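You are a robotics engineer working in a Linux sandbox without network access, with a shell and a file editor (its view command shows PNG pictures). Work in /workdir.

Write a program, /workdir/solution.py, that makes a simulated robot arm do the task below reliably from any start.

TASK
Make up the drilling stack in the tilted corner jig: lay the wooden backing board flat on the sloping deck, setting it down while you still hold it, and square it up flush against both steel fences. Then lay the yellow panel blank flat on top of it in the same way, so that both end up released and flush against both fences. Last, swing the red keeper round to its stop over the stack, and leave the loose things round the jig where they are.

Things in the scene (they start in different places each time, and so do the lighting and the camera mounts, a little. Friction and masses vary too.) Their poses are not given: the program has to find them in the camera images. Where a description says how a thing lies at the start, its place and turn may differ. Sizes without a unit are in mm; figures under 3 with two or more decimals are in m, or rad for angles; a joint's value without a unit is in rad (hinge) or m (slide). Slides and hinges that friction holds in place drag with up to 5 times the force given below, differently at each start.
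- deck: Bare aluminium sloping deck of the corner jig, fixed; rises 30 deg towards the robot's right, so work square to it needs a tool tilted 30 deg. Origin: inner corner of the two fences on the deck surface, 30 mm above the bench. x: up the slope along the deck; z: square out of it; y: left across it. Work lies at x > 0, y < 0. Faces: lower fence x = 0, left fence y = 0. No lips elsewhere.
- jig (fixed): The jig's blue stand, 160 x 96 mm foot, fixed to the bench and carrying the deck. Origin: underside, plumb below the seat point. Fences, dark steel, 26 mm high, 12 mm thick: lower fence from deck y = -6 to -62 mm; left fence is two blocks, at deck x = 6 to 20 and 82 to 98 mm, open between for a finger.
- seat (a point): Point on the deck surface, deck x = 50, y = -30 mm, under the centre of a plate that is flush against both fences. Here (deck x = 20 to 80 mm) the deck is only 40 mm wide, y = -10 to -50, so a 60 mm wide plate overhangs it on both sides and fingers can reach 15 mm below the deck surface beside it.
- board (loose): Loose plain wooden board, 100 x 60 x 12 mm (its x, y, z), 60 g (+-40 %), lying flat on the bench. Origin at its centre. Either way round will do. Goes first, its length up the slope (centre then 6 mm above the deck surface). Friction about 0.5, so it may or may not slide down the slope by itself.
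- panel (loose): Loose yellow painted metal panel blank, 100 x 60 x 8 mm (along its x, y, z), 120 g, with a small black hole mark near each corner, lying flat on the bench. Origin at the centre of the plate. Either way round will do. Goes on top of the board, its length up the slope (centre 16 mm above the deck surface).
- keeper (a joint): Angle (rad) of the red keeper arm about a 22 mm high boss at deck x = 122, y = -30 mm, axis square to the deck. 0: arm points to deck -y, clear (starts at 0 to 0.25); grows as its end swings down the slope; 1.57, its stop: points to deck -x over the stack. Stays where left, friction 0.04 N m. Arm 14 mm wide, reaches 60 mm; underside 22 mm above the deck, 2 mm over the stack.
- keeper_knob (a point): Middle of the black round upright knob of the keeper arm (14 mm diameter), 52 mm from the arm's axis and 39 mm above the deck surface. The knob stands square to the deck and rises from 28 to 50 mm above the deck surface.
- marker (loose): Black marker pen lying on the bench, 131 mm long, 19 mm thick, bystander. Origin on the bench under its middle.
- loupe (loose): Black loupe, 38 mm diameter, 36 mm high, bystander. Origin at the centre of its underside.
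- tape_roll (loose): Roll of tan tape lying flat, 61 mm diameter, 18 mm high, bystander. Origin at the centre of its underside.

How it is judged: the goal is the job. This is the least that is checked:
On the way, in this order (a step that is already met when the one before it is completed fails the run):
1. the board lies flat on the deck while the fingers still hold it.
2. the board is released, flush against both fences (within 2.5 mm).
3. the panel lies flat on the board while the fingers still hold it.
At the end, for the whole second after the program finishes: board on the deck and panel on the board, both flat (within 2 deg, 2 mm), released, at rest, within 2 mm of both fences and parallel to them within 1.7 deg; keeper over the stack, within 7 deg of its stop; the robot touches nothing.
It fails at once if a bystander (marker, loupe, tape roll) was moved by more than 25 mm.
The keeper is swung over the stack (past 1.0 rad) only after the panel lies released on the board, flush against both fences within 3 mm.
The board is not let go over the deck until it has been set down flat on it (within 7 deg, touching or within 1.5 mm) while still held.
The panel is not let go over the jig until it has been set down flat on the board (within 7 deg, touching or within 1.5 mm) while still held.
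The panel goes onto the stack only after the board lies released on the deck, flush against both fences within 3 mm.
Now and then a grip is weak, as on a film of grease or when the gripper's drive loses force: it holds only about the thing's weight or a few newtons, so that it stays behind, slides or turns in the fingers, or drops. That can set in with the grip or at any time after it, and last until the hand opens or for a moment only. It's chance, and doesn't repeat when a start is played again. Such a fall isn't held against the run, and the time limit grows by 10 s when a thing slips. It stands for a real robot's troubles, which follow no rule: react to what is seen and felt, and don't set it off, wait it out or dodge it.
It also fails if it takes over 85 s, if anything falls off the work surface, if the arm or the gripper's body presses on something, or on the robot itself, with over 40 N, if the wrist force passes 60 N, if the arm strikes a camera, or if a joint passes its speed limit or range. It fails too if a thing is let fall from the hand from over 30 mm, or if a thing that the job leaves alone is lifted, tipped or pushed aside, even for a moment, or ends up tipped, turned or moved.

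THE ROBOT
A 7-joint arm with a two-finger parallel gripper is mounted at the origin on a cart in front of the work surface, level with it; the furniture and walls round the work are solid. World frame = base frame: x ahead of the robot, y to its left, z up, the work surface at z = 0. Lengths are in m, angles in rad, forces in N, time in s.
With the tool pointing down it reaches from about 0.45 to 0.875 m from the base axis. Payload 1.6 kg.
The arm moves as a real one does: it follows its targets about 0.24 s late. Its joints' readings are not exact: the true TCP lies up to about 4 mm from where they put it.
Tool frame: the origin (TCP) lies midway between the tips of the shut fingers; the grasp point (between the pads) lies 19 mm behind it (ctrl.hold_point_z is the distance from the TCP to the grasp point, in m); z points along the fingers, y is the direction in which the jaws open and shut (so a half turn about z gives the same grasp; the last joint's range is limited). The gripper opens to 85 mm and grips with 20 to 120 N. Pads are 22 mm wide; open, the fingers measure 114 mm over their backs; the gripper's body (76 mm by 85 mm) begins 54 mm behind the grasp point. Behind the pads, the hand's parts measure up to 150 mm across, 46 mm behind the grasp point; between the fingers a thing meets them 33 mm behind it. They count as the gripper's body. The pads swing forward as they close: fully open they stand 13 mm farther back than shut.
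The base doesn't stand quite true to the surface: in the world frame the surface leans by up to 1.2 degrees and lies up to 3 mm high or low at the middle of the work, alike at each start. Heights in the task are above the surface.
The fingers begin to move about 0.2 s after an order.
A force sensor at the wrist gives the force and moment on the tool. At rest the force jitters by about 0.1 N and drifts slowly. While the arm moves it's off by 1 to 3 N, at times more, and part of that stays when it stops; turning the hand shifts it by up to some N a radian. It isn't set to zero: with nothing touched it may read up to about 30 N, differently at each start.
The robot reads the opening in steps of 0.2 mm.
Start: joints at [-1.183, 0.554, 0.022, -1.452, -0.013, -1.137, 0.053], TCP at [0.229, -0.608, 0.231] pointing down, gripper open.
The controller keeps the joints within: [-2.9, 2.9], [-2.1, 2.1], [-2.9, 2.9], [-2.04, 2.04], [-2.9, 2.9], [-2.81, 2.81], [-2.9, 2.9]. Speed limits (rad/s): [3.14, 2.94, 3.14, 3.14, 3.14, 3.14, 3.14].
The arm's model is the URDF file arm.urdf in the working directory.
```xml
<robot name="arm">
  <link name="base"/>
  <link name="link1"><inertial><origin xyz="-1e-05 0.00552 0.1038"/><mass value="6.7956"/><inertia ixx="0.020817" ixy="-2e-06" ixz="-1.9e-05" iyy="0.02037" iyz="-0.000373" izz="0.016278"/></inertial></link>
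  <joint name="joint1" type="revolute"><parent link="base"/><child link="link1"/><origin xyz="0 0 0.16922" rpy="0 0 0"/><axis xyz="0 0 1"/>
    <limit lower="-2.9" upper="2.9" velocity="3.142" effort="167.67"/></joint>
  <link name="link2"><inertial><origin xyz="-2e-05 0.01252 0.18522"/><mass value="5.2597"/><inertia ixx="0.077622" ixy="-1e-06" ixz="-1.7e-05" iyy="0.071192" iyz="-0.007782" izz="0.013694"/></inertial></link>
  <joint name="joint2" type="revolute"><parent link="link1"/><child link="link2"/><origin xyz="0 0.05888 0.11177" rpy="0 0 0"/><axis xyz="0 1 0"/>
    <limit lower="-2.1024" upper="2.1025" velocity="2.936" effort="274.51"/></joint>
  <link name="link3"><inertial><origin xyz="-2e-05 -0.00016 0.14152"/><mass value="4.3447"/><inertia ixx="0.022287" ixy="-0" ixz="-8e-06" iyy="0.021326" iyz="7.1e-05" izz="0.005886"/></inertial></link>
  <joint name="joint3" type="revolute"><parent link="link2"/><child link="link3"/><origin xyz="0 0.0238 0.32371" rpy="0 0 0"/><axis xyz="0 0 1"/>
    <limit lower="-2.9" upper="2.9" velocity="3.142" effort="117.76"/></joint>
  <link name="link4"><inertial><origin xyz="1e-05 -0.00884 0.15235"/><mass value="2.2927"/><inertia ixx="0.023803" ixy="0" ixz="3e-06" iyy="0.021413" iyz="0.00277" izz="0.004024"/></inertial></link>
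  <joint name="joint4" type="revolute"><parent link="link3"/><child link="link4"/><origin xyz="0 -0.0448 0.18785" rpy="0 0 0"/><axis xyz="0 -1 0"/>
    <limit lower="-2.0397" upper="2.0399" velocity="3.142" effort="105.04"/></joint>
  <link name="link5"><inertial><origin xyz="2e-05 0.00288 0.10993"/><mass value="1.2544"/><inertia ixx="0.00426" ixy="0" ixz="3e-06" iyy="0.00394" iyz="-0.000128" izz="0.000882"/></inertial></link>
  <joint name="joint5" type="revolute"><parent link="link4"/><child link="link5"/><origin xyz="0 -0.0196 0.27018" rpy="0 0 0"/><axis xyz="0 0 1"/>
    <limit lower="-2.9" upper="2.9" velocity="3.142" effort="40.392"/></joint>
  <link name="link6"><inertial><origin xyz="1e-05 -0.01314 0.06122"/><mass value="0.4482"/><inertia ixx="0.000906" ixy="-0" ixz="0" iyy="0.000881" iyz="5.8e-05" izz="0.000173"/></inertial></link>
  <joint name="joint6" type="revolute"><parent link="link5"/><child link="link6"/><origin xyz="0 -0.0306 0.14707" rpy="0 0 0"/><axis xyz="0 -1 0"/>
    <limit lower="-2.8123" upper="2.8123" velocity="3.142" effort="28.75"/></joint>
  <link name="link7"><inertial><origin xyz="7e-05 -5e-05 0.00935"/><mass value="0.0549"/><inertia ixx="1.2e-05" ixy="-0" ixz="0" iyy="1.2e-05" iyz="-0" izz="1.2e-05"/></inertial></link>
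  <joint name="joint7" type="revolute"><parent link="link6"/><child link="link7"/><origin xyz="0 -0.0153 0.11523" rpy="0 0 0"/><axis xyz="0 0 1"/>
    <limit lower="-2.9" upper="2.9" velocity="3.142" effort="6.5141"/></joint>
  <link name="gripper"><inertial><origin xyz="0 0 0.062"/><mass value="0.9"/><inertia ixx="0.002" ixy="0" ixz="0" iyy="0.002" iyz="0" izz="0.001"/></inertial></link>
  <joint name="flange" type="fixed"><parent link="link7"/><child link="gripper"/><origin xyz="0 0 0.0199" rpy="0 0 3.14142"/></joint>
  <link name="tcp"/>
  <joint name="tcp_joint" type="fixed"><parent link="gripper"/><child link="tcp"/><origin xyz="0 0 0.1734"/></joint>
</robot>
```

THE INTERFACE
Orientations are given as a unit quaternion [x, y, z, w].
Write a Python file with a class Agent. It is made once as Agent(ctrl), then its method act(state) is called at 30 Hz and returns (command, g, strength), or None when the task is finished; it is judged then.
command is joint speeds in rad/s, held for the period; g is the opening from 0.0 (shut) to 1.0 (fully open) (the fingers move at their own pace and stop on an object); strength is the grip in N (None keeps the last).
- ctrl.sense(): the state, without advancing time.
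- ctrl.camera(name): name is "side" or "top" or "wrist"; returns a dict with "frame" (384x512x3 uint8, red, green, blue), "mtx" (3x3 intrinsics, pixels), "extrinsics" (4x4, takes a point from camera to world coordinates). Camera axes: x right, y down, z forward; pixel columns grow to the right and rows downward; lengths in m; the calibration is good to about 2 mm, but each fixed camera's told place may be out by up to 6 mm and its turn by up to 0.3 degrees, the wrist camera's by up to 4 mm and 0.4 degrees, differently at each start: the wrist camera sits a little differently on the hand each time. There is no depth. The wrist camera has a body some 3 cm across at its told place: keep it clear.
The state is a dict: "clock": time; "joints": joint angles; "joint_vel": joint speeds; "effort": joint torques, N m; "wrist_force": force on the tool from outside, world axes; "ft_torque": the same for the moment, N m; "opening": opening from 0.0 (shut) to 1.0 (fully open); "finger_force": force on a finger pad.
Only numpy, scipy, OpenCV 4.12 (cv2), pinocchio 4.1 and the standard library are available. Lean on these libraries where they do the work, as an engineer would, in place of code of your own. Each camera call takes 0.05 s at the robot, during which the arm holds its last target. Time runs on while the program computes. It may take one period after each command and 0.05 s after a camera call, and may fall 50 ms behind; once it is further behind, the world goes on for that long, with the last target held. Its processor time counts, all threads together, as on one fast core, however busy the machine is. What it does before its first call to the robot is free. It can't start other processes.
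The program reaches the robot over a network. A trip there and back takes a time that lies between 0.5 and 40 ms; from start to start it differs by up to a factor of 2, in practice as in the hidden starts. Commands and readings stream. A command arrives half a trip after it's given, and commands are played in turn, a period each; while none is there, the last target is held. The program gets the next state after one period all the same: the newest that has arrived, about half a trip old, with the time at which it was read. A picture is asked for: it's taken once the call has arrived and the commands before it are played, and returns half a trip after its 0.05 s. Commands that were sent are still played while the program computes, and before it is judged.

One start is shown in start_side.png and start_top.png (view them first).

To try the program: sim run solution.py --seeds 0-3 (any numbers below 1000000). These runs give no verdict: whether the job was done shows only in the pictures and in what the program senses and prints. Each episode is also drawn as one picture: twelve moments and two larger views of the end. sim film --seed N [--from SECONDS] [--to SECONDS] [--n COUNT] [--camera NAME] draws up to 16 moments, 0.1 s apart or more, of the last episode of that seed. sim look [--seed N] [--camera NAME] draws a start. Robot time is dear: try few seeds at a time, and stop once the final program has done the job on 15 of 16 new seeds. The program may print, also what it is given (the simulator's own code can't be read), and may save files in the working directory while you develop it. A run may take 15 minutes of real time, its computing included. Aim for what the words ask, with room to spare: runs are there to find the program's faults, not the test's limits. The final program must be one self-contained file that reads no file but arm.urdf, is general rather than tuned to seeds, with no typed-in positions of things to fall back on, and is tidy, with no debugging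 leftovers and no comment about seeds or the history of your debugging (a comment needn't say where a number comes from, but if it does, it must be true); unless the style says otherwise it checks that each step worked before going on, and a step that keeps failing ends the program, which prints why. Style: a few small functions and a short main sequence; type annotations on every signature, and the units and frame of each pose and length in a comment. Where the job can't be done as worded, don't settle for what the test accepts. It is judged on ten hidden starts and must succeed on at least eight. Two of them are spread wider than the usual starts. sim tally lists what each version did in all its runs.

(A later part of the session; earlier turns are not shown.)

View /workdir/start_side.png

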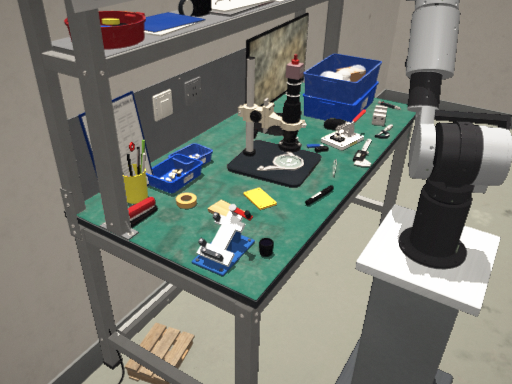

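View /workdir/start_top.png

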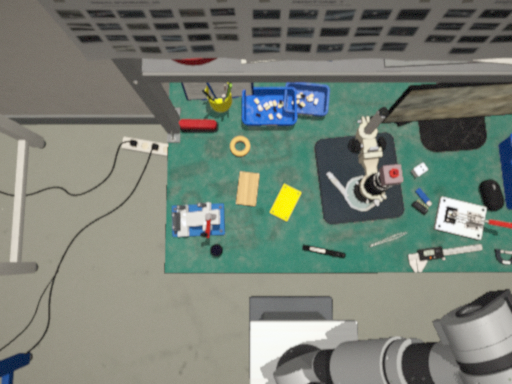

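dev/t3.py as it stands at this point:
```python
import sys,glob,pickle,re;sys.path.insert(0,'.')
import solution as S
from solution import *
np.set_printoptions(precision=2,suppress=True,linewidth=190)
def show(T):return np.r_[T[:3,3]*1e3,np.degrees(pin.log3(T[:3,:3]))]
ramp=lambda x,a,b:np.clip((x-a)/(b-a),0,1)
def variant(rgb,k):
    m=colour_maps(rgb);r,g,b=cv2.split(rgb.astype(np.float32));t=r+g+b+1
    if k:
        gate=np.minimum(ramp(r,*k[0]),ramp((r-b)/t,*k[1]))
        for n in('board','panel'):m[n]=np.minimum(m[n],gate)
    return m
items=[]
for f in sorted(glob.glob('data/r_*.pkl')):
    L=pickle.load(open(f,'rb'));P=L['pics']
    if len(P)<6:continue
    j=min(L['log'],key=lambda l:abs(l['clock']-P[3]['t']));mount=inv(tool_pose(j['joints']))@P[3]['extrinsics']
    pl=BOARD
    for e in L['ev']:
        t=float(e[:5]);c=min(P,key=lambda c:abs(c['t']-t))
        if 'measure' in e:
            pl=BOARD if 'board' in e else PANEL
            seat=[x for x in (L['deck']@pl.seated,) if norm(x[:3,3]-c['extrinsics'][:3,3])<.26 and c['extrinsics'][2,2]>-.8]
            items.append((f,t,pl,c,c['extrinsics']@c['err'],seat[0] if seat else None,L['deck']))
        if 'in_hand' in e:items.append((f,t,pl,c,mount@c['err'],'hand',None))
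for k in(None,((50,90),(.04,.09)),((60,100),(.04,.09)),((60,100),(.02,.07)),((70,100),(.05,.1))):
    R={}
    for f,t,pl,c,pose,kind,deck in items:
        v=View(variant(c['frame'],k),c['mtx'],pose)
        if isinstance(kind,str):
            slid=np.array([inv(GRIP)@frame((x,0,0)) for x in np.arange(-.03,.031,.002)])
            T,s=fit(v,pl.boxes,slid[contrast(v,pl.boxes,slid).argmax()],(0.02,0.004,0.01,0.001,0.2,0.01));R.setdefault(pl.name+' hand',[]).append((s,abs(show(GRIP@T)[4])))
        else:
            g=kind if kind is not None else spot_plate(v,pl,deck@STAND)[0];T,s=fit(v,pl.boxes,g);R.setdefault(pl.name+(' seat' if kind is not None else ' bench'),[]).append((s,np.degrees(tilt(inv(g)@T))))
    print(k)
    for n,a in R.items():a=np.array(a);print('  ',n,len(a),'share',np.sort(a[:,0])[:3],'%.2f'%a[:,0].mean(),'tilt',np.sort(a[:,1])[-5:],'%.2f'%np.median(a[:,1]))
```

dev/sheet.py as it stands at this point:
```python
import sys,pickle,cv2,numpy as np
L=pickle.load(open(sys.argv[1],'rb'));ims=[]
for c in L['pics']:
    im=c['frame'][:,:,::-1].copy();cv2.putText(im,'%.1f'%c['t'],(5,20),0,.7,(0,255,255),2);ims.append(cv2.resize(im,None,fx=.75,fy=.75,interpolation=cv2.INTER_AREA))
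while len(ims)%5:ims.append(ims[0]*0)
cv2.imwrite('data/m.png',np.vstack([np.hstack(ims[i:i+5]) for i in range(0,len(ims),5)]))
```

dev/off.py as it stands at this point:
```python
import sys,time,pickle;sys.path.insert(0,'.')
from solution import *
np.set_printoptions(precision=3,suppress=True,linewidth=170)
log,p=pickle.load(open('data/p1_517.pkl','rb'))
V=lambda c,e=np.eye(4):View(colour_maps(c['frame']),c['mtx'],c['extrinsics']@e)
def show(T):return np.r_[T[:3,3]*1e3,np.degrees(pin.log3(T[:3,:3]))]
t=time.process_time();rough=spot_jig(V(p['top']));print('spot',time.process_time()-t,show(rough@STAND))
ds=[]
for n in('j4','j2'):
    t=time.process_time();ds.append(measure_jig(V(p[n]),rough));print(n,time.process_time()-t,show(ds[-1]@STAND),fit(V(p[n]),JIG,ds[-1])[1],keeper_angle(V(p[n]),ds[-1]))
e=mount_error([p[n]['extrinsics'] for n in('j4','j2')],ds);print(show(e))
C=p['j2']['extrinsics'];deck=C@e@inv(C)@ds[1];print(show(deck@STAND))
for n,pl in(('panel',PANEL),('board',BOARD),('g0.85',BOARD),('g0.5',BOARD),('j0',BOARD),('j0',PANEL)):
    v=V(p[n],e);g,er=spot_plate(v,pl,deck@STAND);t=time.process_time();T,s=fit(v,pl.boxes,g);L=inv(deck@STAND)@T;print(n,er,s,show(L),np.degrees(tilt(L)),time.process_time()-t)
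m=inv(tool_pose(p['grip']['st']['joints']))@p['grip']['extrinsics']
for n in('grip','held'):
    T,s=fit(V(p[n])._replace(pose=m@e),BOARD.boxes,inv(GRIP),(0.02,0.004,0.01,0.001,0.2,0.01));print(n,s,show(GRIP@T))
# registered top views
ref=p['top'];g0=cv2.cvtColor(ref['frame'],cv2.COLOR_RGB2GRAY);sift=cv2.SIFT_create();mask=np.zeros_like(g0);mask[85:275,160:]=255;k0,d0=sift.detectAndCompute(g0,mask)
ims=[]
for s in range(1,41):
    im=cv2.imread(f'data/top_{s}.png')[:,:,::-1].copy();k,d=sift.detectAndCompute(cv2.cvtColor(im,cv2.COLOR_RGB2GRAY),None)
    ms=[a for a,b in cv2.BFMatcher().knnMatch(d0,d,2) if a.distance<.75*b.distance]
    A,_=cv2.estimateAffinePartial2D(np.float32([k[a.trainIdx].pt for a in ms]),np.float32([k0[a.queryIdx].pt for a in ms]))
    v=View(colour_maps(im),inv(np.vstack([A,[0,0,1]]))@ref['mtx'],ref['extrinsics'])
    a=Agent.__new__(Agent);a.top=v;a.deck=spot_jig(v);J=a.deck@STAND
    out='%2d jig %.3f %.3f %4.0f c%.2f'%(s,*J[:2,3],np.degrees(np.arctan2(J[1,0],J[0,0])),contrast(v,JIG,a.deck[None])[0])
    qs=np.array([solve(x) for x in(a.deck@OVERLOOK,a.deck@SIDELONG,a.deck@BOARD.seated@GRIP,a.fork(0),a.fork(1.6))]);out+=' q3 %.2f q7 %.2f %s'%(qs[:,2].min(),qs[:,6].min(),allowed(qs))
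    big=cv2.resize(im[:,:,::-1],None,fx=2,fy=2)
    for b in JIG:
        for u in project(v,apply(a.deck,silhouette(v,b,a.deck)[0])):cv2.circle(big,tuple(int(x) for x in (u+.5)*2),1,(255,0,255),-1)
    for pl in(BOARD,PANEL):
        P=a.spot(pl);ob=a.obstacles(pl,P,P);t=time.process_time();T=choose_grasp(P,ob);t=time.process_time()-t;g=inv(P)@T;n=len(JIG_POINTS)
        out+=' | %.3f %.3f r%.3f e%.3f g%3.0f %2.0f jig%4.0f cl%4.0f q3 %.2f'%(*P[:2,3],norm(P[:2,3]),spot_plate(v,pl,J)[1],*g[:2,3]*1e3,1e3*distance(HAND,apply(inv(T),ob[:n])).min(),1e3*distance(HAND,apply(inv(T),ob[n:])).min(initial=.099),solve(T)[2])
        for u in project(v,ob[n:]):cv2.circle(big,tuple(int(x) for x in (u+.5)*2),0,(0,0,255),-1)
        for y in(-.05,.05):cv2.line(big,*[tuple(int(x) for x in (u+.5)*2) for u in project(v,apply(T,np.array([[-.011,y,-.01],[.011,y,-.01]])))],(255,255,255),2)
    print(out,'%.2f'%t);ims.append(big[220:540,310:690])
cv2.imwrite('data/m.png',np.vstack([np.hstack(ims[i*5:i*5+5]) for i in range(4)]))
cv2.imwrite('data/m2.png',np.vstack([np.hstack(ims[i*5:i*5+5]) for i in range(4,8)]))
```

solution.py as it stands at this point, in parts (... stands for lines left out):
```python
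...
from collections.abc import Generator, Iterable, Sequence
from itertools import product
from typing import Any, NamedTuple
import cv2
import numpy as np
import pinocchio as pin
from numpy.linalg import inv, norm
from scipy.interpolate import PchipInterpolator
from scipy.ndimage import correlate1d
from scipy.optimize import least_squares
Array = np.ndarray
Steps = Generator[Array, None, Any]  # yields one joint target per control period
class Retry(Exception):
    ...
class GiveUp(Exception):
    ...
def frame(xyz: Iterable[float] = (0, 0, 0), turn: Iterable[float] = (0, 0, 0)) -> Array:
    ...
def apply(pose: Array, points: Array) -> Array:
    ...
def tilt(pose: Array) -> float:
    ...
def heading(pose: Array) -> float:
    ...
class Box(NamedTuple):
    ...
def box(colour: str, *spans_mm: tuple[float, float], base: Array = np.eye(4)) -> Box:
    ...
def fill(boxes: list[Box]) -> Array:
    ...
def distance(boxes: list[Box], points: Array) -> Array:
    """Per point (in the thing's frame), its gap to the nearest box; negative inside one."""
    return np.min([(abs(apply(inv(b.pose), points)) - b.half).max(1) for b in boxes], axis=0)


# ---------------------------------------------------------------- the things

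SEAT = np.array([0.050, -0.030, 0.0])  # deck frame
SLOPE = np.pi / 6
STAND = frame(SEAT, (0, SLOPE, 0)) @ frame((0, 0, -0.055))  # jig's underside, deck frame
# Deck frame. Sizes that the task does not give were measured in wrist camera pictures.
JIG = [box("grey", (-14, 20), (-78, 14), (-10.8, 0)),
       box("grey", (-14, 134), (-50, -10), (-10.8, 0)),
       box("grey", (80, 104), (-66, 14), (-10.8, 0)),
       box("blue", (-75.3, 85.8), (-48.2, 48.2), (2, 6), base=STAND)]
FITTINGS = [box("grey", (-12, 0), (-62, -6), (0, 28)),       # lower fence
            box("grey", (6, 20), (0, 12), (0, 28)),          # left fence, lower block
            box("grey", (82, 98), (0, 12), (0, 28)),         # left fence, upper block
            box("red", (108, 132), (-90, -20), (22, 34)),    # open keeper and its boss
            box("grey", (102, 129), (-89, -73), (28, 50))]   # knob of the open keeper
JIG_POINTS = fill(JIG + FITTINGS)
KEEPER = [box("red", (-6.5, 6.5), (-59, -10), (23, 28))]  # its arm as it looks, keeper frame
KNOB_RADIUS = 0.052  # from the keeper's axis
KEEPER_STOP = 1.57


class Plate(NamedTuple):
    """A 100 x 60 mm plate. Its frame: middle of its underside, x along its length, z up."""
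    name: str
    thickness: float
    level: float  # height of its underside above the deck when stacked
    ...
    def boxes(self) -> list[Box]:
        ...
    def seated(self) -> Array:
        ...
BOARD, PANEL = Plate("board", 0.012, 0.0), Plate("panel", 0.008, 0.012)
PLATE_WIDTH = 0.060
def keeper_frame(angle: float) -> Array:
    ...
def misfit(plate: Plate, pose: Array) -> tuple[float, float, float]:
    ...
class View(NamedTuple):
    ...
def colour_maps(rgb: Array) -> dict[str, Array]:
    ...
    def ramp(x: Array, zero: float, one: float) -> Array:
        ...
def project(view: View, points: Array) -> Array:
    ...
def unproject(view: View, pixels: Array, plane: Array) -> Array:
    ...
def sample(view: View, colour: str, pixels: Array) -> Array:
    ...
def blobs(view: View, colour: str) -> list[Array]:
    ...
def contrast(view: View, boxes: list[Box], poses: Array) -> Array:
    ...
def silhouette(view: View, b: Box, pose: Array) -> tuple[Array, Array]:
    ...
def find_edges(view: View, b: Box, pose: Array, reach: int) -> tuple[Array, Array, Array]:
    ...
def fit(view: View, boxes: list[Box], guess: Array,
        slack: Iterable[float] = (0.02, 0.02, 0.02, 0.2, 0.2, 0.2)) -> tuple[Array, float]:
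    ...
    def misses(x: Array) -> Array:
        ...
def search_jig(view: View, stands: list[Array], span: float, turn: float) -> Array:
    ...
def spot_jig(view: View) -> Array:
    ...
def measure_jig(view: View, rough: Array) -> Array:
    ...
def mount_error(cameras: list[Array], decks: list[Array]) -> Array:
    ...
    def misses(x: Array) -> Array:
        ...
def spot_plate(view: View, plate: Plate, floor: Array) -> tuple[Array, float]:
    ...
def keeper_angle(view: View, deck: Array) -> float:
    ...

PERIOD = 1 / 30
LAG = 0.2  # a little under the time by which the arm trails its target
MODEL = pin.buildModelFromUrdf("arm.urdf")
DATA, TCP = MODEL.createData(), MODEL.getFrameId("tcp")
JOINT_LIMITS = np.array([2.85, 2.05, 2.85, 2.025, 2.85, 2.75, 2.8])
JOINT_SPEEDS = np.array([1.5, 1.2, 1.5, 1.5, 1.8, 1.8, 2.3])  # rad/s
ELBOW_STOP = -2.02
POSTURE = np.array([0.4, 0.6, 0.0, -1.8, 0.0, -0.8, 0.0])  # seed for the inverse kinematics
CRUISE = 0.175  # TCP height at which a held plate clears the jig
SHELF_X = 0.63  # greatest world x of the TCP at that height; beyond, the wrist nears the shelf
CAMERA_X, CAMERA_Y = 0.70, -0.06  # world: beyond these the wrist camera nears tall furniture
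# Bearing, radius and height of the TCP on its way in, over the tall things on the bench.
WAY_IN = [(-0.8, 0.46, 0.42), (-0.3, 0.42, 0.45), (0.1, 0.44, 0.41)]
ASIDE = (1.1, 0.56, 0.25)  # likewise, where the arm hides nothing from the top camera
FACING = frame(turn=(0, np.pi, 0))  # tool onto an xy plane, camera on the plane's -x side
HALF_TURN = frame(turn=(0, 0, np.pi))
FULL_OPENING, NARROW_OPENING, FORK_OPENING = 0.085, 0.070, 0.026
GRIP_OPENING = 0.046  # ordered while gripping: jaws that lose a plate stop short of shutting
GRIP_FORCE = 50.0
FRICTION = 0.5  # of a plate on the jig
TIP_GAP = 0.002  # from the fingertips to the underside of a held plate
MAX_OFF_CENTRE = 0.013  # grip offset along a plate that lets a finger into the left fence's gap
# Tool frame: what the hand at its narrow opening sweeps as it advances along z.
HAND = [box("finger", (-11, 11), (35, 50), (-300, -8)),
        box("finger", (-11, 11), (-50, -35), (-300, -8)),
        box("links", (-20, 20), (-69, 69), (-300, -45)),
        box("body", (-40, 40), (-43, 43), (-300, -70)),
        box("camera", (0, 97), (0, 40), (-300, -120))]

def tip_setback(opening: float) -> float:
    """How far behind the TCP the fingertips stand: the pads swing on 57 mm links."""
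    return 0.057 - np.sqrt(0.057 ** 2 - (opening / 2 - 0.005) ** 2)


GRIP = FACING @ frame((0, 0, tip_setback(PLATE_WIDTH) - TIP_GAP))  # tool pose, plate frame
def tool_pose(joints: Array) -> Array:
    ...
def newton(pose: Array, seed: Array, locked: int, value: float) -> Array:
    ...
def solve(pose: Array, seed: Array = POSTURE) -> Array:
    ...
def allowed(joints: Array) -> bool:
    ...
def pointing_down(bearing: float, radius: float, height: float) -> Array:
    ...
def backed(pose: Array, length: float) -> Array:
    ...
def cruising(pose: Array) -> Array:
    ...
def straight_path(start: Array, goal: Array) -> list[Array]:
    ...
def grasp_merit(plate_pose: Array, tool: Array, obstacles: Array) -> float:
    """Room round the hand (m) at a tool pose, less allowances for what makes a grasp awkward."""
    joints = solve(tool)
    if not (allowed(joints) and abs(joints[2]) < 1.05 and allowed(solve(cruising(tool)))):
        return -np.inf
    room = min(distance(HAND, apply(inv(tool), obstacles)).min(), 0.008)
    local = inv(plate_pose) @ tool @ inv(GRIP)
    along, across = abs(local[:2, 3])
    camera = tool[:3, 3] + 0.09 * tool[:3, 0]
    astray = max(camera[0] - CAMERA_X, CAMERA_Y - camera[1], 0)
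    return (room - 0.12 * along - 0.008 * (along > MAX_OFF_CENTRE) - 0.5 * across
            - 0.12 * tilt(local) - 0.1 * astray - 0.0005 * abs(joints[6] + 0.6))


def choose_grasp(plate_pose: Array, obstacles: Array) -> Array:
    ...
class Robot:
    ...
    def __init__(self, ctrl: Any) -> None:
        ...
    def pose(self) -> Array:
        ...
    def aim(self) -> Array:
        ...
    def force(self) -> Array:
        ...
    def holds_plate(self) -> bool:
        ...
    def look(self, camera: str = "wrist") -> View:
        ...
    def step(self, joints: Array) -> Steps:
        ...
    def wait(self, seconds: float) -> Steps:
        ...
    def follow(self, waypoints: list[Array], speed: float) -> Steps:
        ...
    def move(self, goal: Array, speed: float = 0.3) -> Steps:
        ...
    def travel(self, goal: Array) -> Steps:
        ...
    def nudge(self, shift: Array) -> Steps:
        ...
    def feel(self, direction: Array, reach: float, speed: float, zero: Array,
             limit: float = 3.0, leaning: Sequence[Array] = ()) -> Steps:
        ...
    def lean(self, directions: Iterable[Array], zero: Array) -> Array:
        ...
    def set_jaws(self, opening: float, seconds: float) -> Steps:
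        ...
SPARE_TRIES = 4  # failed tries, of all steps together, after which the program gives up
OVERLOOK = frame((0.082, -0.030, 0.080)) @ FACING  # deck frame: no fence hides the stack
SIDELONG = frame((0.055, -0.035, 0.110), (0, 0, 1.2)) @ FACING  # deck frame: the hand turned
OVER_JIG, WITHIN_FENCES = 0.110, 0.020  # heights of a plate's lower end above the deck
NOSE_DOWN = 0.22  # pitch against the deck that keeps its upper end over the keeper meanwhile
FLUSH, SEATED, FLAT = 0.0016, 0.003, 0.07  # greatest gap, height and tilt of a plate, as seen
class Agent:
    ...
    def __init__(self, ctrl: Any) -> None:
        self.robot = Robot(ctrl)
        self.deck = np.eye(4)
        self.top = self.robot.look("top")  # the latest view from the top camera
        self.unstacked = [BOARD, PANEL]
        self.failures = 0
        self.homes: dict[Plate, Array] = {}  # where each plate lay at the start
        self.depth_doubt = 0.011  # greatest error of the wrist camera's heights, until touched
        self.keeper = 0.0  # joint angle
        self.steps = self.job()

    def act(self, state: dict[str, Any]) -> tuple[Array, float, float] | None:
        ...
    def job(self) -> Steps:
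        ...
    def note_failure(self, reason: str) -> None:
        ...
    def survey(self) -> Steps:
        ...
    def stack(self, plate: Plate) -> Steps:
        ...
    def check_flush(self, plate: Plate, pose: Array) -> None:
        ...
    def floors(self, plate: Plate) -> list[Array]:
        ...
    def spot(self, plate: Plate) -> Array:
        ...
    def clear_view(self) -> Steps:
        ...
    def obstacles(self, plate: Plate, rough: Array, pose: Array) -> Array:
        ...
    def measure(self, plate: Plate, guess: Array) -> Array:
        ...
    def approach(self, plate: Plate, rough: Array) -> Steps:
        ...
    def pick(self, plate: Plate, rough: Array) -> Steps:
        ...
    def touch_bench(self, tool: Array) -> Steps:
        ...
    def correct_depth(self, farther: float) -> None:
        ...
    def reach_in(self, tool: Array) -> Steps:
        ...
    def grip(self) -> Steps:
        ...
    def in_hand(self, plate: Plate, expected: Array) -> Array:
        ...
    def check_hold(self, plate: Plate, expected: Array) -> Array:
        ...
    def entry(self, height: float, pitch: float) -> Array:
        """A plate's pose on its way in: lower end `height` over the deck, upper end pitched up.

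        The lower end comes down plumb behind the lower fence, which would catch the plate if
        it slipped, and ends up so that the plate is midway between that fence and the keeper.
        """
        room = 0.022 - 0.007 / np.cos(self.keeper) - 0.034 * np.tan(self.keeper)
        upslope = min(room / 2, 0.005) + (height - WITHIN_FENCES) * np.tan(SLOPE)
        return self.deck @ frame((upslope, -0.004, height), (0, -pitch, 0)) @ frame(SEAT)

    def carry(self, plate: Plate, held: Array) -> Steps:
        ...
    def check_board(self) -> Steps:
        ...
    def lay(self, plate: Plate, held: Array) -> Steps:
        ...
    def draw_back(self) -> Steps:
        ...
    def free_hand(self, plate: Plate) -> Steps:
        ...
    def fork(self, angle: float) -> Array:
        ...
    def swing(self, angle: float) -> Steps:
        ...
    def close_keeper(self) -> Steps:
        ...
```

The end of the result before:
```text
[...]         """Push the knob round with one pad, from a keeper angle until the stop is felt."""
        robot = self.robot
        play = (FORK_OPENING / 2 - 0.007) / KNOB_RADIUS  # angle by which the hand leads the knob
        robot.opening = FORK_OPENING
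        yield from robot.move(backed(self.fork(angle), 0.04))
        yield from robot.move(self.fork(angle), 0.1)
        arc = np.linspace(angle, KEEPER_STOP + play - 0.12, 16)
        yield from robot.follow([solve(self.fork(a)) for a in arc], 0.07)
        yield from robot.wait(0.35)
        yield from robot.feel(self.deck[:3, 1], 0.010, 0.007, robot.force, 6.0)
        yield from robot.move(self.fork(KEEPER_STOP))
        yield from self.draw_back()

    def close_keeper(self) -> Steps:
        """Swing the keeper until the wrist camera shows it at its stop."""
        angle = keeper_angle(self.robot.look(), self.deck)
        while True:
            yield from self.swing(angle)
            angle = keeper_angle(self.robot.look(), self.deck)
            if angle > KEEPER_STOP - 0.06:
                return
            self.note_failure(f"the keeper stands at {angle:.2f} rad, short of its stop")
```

```bash
cd /workdir; python3 - <<'E'
exec(open('dev/ed.py').read())
rep("""    if not (allowed(joints) and abs(joints[2]) < 1.05 and allowed(solve(cruising(tool)))):
        return -np.inf
""","""    reachable = allowed(joints) and abs(joints[2]) < 1.05 and allowed(solve(cruising(tool)))
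    if not reachable or tilt(tool @ FACING) > MAX_HAND_TILT:
        return -np.inf
""")
rep("# Tool frame: what the hand","MAX_HAND_TILT = 0.95  # from upright; beyond it the hand nears the bench while gripping\n# Tool frame: what the hand")
rep("the pads swing on 57 mm links.","the pads swing on an arc as they open.")
rep("# Deck frame. Sizes that the task does not give were measured in wrist camera pictures.","# Deck frame: the deck's three bars and the stand's foot, as measured in wrist camera pictures.")
rep("FITTINGS = [","# Deck frame: rough blocks round what stands on the deck, for keeping clear of it.\nFITTINGS = [")
rep("""        room = 0.022 -""","""        # How much longer than a plate the space between the lower fence and the keeper's arm is.
        room = 0.022 -""")
rep("KEEPER_STOP = 1.57\n","KEEPER_STOP = 1.57  # joint angle\n")
rep("ELBOW_STOP = -2.02\n","ELBOW_STOP = -2.02  # joint 4, folded as far as is safe\n")
rep("        self.deck = np.eye(4)\n","        self.deck = np.eye(4)  # the deck's pose, set by the survey\n")
save()
E
awk 'length>100' solution.py; python3 -c "import solution"; md5sum solution.py; sim run solution.py --seeds 1001-1004
```

```text
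56e76f66f48b8240e904cd56fcd22759  solution.py
seed 1001: ran (48.18 s, 0.67 s of it while the program computed)
  peaks (forces smoothed over 0.04 s; joint_speed as a share of its limit): {'wrist_N': 18.71, 'joint_speed': 0.63}
  printed:
    Done: both plates are stacked flush and the keeper is at its stop.
seed 1002: ran (60.0 s, 0.59 s of it while the program computed)
  peaks (forces smoothed over 0.04 s; joint_speed as a share of its limit): {'wrist_N': 13.53, 'joint_speed': 0.64}
  printed:
    Trying again: panel: it slipped out of the fingers.
    Done: both plates are stacked flush and the keeper is at its stop.
seed 1003: ran (48.07 s, 0.65 s of it while the program computed)
  peaks (forces smoothed over 0.04 s; joint_speed as a share of its limit): {'wrist_N': 18.31, 'joint_speed': 0.63}
  printed:
    Done: both plates are stacked flush and the keeper is at its stop.
seed 1004: ran (49.17 s, 0.59 s of it while the program computed)
  peaks (forces smoothed over 0.04 s; joint_speed as a share of its limit): {'wrist_N': 16.8, 'joint_speed': 0.63}
  printed:
    Done: both plates are stacked flush and the keeper is at its stop.
seed 1001 drawn, picture: /workdir/pics/film_20_1001.png
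seed 1002 drawn, picture: /workdir/pics/film_20_1002.png
seed 1003 drawn, picture: /workdir/pics/film_20_1003.png
seed 1004 drawn, picture: /workdir/pics/film_20_1004.png
4 run
```

View /workdir/pics/film_20_1002.png

```bash
cd /workdir; sim run solution.py --seeds 1005-1010
```

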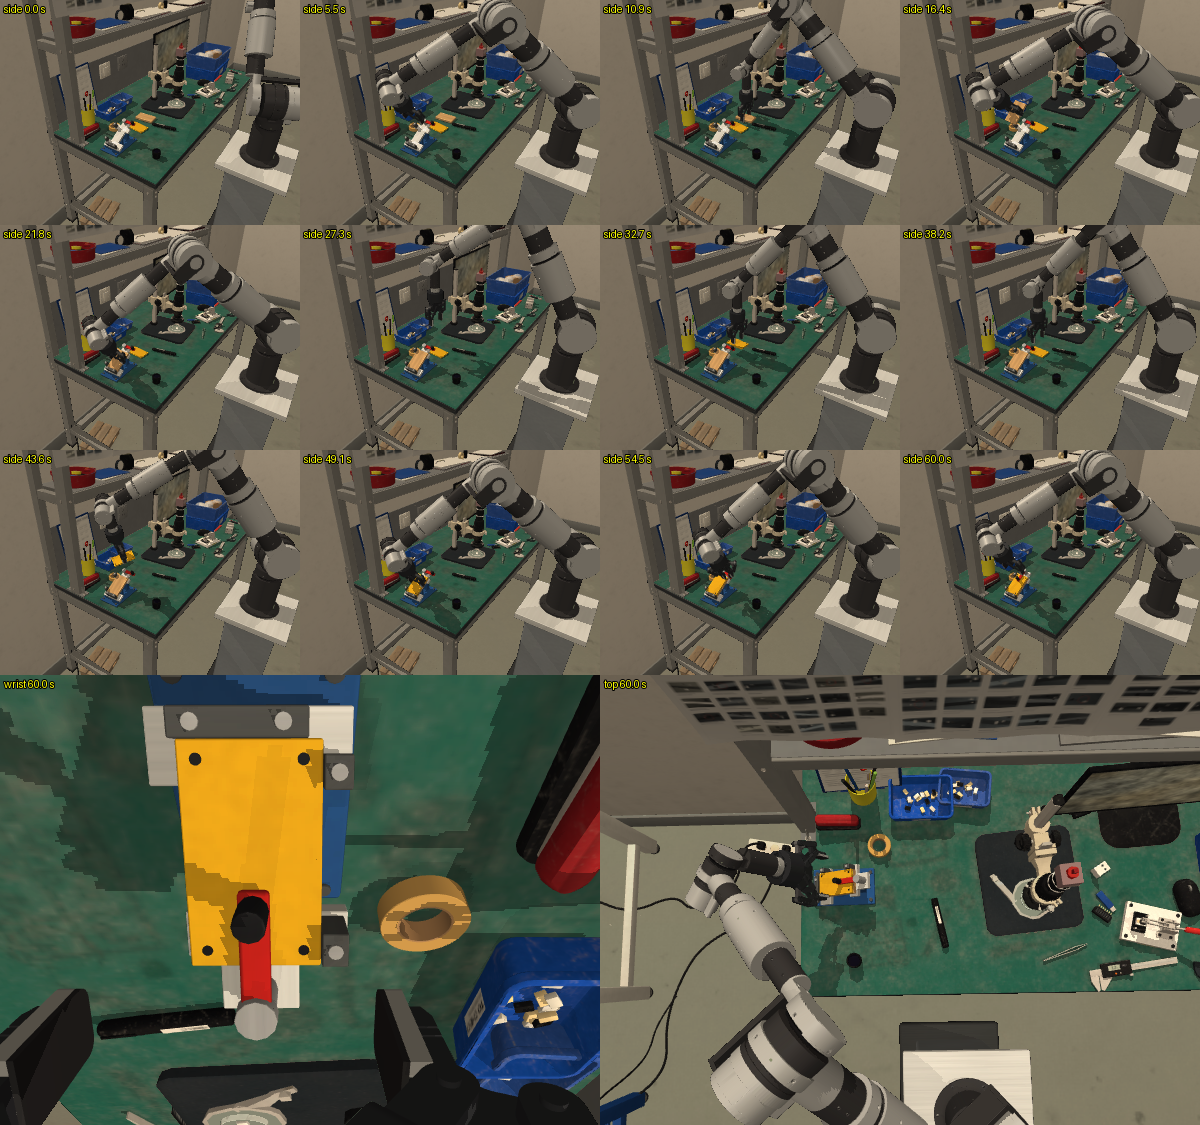

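```text
seed 1005: ran (49.33 s, 0.6 s of it while the program computed)
  peaks (forces smoothed over 0.04 s; joint_speed as a share of its limit): {'wrist_N': 14.77, 'joint_speed': 0.62}
  printed:
    Done: both plates are stacked flush and the keeper is at its stop.
seed 1006: ran (48.11 s, 0.52 s of it while the program computed)
  peaks (forces smoothed over 0.04 s; joint_speed as a share of its limit): {'wrist_N': 17.5, 'joint_speed': 0.63}
  printed:
    Done: both plates are stacked flush and the keeper is at its stop.
seed 1007: ran (47.93 s, 0.49 s of it while the program computed)
  peaks (forces smoothed over 0.04 s; joint_speed as a share of its limit): {'wrist_N': 13.65, 'joint_speed': 0.63}
  printed:
    Done: both plates are stacked flush and the keeper is at its stop.
seed 1008: ran (49.65 s, 0.76 s of it while the program computed)
  peaks (forces smoothed over 0.04 s; joint_speed as a share of its limit): {'wrist_N': 17.68, 'joint_speed': 0.67}
  printed:
    Done: both plates are stacked flush and the keeper is at its stop.
seed 1009: ran (48.91 s, 0.54 s of it while the program computed)
  peaks (forces smoothed over 0.04 s; joint_speed as a share of its limit): {'wrist_N': 21.66, 'joint_speed': 0.66}
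  printed:
    Done: both plates are stacked flush and the keeper is at its stop.
seed 1010: ran (51.88 s, 0.59 s of it while the program computed)
  peaks (forces smoothed over 0.04 s; joint_speed as a share of its limit): {'wrist_N': 14.72, 'joint_speed': 0.69}
  printed:
    Done: both plates are stacked flush and the keeper is at its stop.
seed 1005 drawn, picture: /workdir/pics/film_26_1005.png
seed 1006 drawn, picture: /workdir/pics/film_26_1006.png
seed 1007 drawn, picture: /workdir/pics/film_26_1007.png
seed 1008 drawn, picture: /workdir/pics/film_26_1008.png
seed 1009 drawn, picture: /workdir/pics/film_26_1009.png
seed 1010 drawn, picture: /workdir/pics/film_26_1010.png
6 run
```

```bash
cd /workdir; sim run solution.py --seeds 1011-1016; python3 - <<'E'
import cv2,glob,numpy as np
ims=[];tops=[]
for s in range(1001,1017):
    im=cv2.imread(glob.glob(f'pics/film_*_{s}.png')[0]);w=im[675:1075,100:420].copy();cv2.putText(w,str(s),(5,25),0,.8,(0,255,255),2);ims.append(w)
    a=im[60:200,40:220];b=im[510:650,940:1120];tops.append(cv2.resize(np.hstack([a,b]),None,fx=1.35,fy=1.35,interpolation=cv2.INTER_CUBIC))
ims+=[ims[0]*0]*2
cv2.imwrite('data/m.png',np.vstack([np.hstack(ims[i:i+6]) for i in(0,6,12)]))
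cv2.imwrite('data/m2.png',np.vstack([np.hstack(tops[i:i+4]) for i in range(0,16,4)]))
E
sim tally; md5sum solution.py
```

View /workdir/data/m.png

View /workdir/data/m2.png

```text
seed 1011: ran (47.28 s, 0.68 s of it while the program computed)
  peaks (forces smoothed over 0.04 s; joint_speed as a share of its limit): {'wrist_N': 22.8, 'joint_speed': 0.62}
  printed:
    Done: both plates are stacked flush and the keeper is at its stop.
seed 1012: ran (48.47 s, 0.5 s of it while the program computed)
  peaks (forces smoothed over 0.04 s; joint_speed as a share of its limit): {'wrist_N': 15.31, 'joint_speed': 0.63}
  printed:
    Done: both plates are stacked flush and the keeper is at its stop.
seed 1013: ran (47.74 s, 0.53 s of it while the program computed)
  peaks (forces smoothed over 0.04 s; joint_speed as a share of its limit): {'wrist_N': 17.02, 'joint_speed': 0.64}
  printed:
    Done: both plates are stacked flush and the keeper is at its stop.
seed 1014: ran (49.3 s, 0.45 s of it while the program computed)
  peaks (forces smoothed over 0.04 s; joint_speed as a share of its limit): {'wrist_N': 15.08, 'joint_speed': 0.68}
  printed:
    Done: both plates are stacked flush and the keeper is at its stop.
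seed 1015: ran (46.56 s, 0.57 s of it while the program computed)
  peaks (forces smoothed over 0.04 s; joint_speed as a share of its limit): {'wrist_N': 18.73, 'joint_speed': 0.62}
  printed:
    Done: both plates are stacked flush and the keeper is at its stop.
seed 1016: ran (49.03 s, 0.47 s of it while the program computed)
  peaks (forces smoothed over 0.04 s; joint_speed as a share of its limit): {'wrist_N': 15.13, 'joint_speed': 0.63}
  printed:
    Done: both plates are stacked flush and the keeper is at its stop.
seed 1011 drawn, picture: /workdir/pics/film_32_1011.png
seed 1012 drawn, picture: /workdir/pics/film_32_1012.png
seed 1013 drawn, picture: /workdir/pics/film_32_1013.png
seed 1014 drawn, picture: /workdir/pics/film_32_1014.png
seed 1015 drawn, picture: /workdir/pics/film_32_1015.png
seed 1016 drawn, picture: /workdir/pics/film_32_1016.png
6 run
version 1, dev/p0.py: 1 runs, on seeds 0; peak wrist force 0 N, highest fall 0 mm, largest shift of a thing to be left alone 0 mm
version 2, dev/p1.py: 1 runs, on seeds 0; peak wrist force 21 N, highest fall 0 mm, largest shift of a thing to be left alone 0 mm
version 3, dev/run.py: 5 runs, on seeds 0-4; peak wrist force 26 N, highest fall 0 mm, largest shift of a thing to be left alone 0 mm
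version 4, dev/run.py: 1 runs, on seeds 4; peak wrist force 54 N, highest fall 99 mm, largest shift of a thing to be left alone 0 mm
version 5, dev/run.py: 1 runs, on seeds 4; peak wrist force 18 N, highest fall 31 mm, largest shift of a thing to be left alone 2 mm
version 6, dev/run.py: 1 runs, on seeds 5; peak wrist force 16 N, highest fall 592 mm, largest shift of a thing to be left alone 0 mm
version 7, dev/run.py: 1 runs, on seeds 5; peak wrist force 15 N, highest fall 22 mm, largest shift of a thing to be left alone 0 mm
version 8, dev/run.py: 4 runs, on seeds 15,27,30-31; peak wrist force 22 N, highest fall 0 mm, largest shift of a thing to be left alone 0 mm
version 9, dev/run.py: 1 runs, on seeds 9; peak wrist force 35 N, highest fall 40 mm, largest shift of a thing to be left alone 0 mm
version 10, solution.py as it stands: 16 runs, on seeds 1001-1016; peak wrist force 23 N, highest fall 35 mm, largest shift of a thing to be left alone 0 mm
56e76f66f48b8240e904cd56fcd22759  solution.py
```

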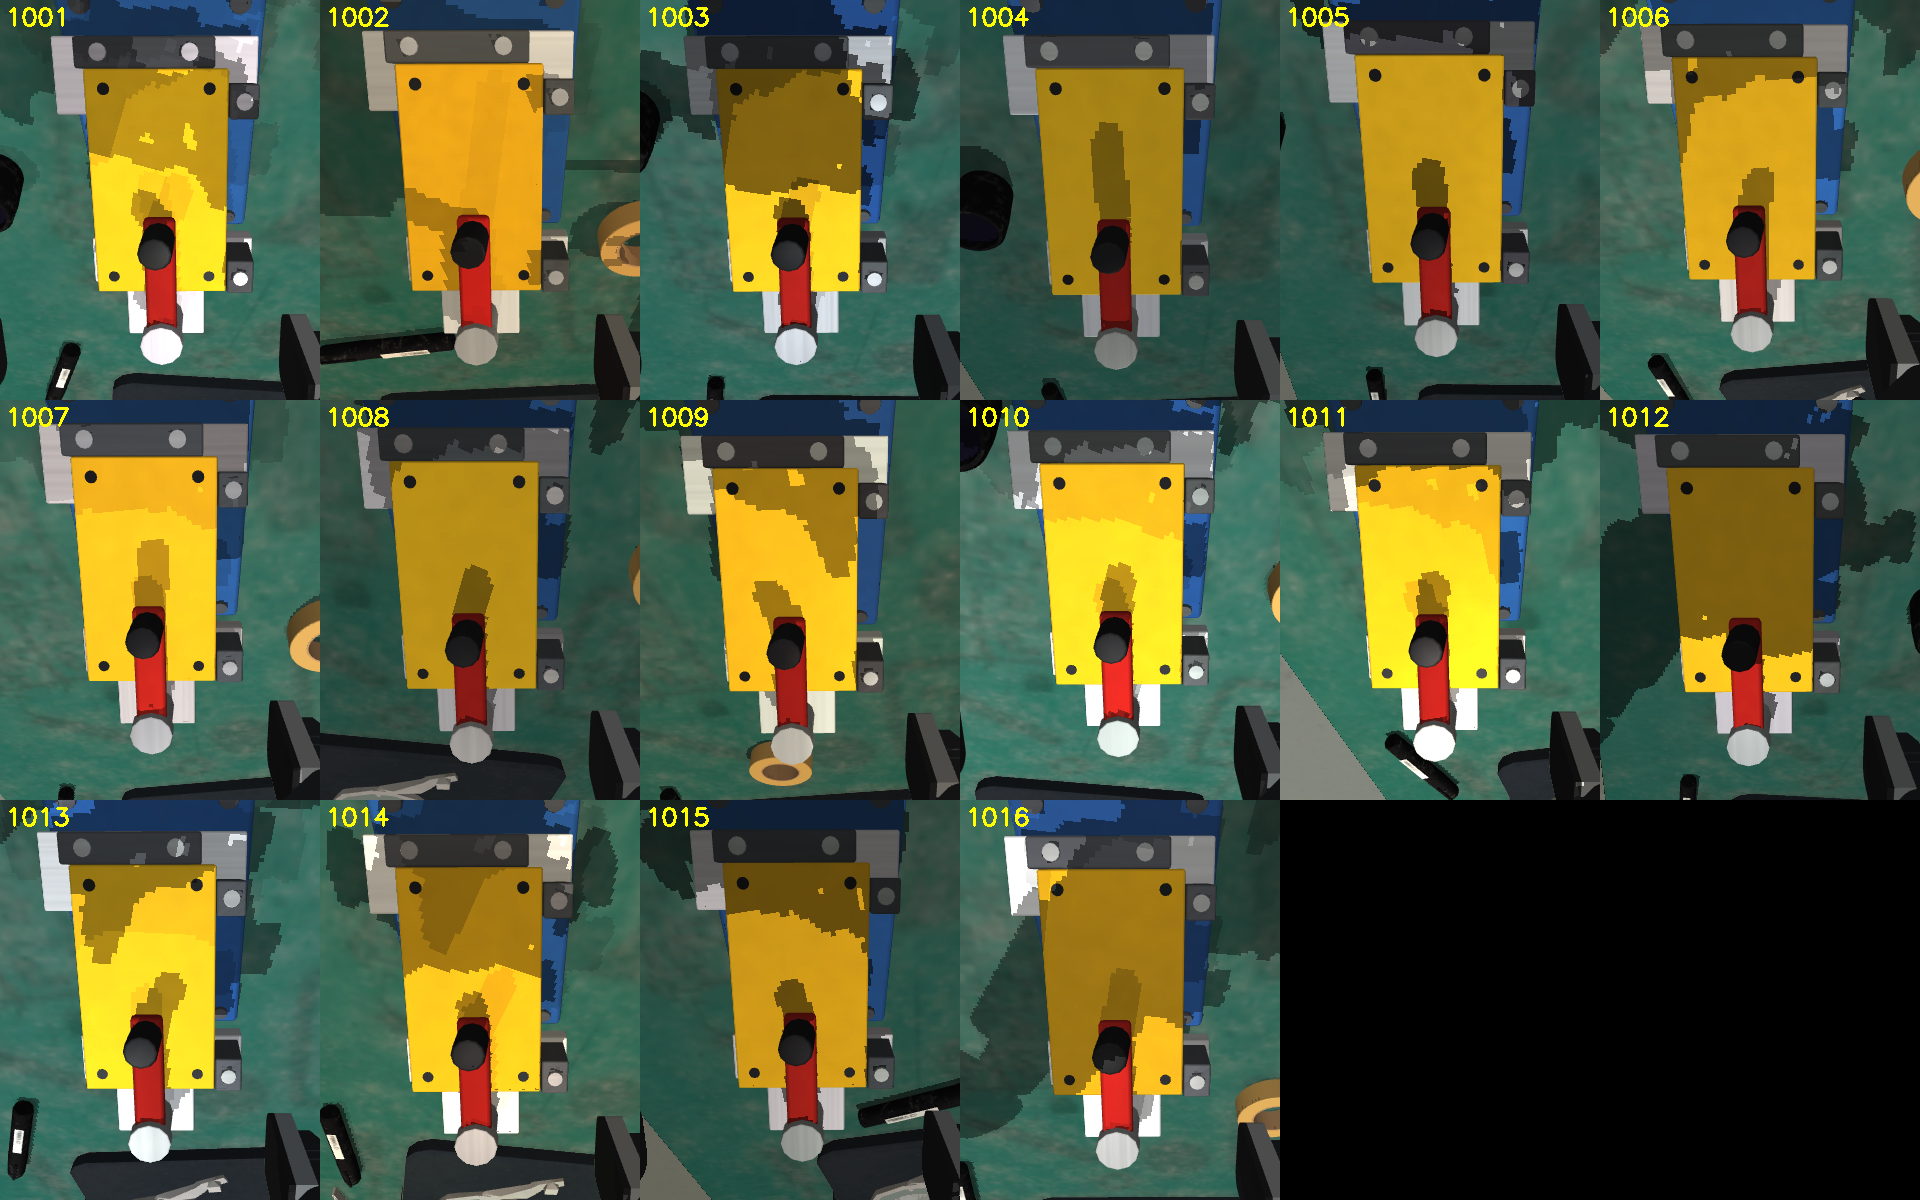

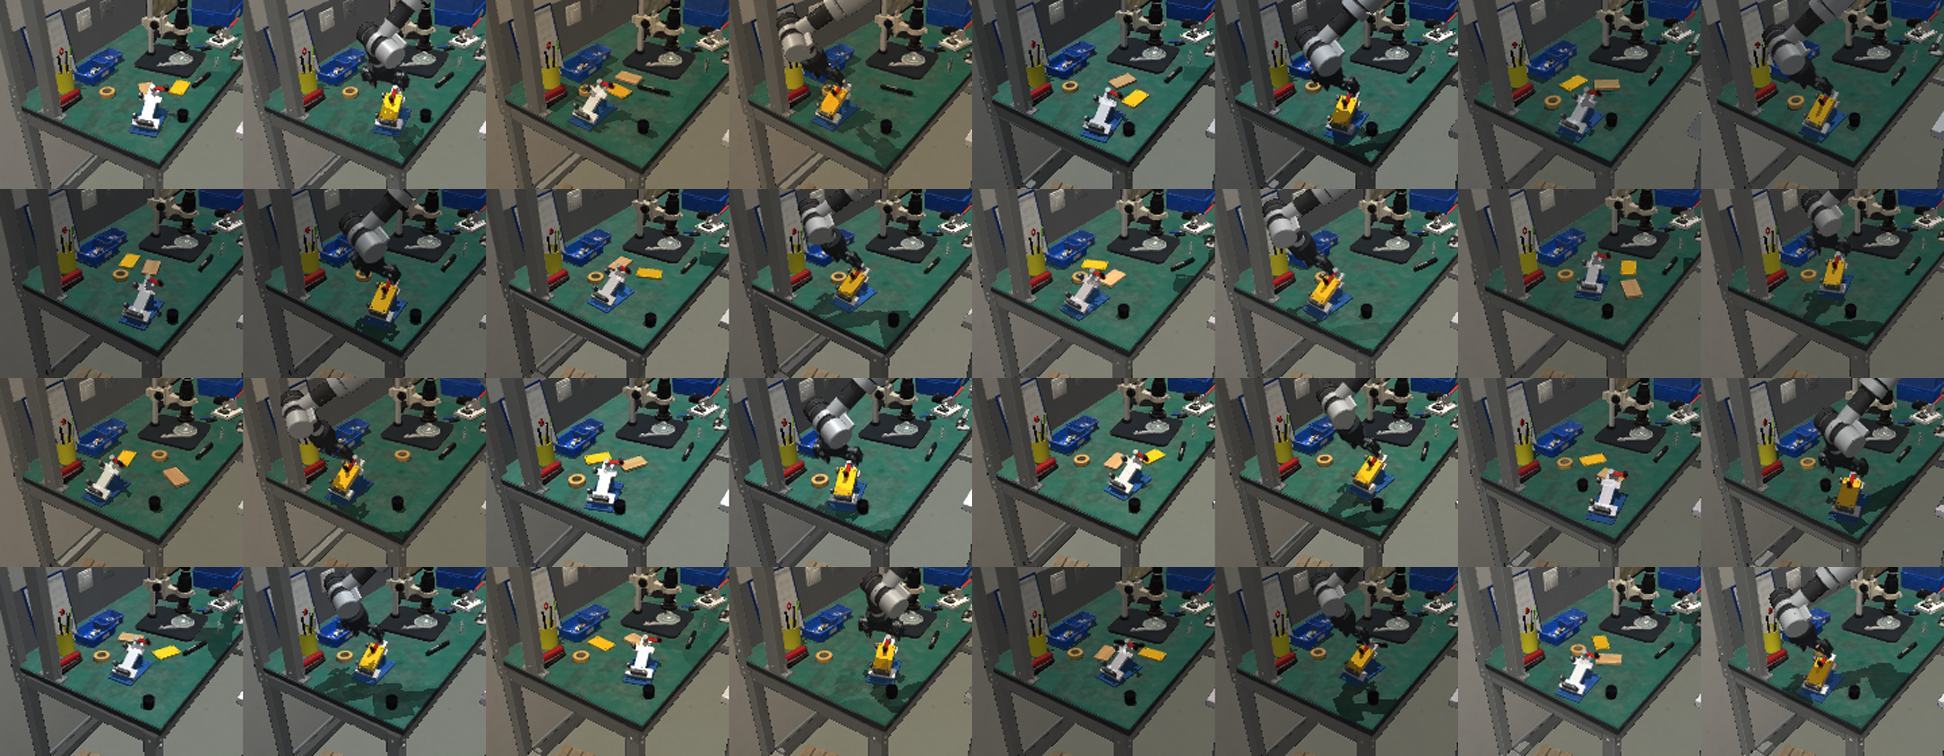

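```bash
cd /workdir; sim tally solution.py | tail -20; sim film --seed 1002 --from 32 --to 33.5 --n 12 --camera wrist
```

```text
version 1, dev/p0.py: 1 runs, on seeds 0; peak wrist force 0 N, highest fall 0 mm, largest shift of a thing to be left alone 0 mm
version 2, dev/p1.py: 1 runs, on seeds 0; peak wrist force 21 N, highest fall 0 mm, largest shift of a thing to be left alone 0 mm
version 3, dev/run.py: 5 runs, on seeds 0-4; peak wrist force 26 N, highest fall 0 mm, largest shift of a thing to be left alone 0 mm
version 4, dev/run.py: 1 runs, on seeds 4; peak wrist force 54 N, highest fall 99 mm, largest shift of a thing to be left alone 0 mm
version 5, dev/run.py: 1 runs, on seeds 4; peak wrist force 18 N, highest fall 31 mm, largest shift of a thing to be left alone 2 mm
version 6, dev/run.py: 1 runs, on seeds 5; peak wrist force 16 N, highest fall 592 mm, largest shift of a thing to be left alone 0 mm
version 7, dev/run.py: 1 runs, on seeds 5; peak wrist force 15 N, highest fall 22 mm, largest shift of a thing to be left alone 0 mm
version 8, dev/run.py: 4 runs, on seeds 15,27,30-31; peak wrist force 22 N, highest fall 0 mm, largest shift of a thing to be left alone 0 mm
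version 9, dev/run.py: 1 runs, on seeds 9; peak wrist force 35 N, highest fall 40 mm, largest shift of a thing to be left alone 0 mm
version 10, solution.py as it stands: 16 runs, on seeds 1001-1016; peak wrist force 23 N, highest fall 35 mm, largest shift of a thing to be left alone 0 mm
picture: /workdir/pics/part_1_1002.png
```

View /workdir/pics/part_1_1002.png

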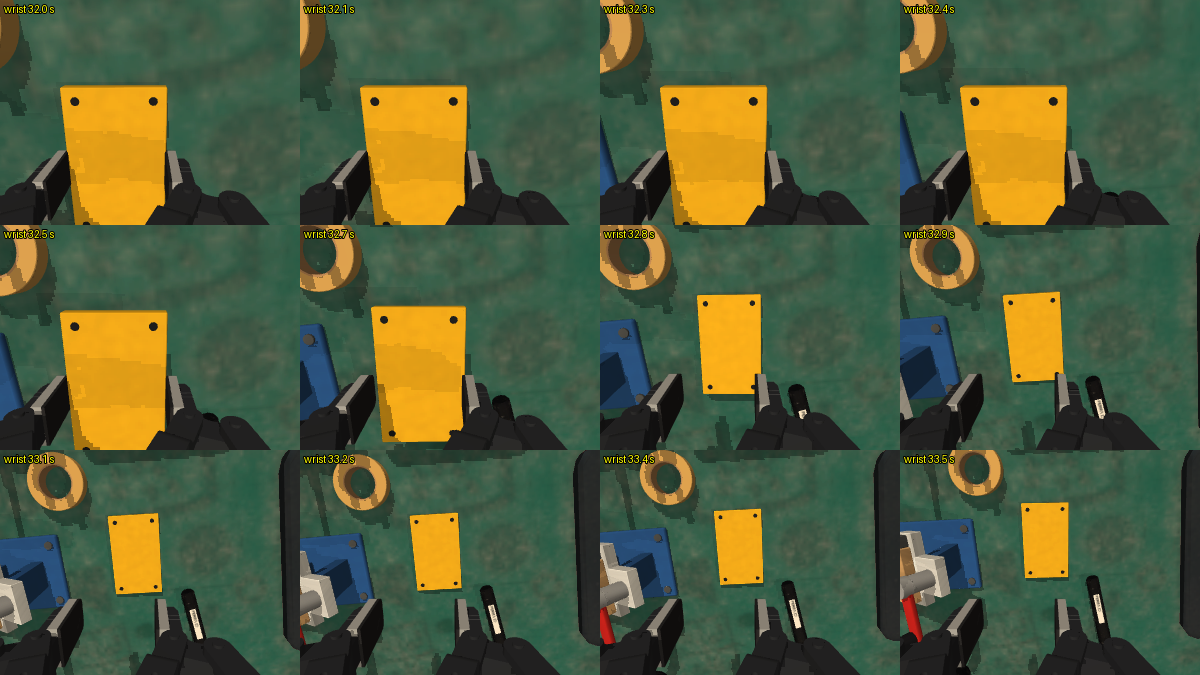

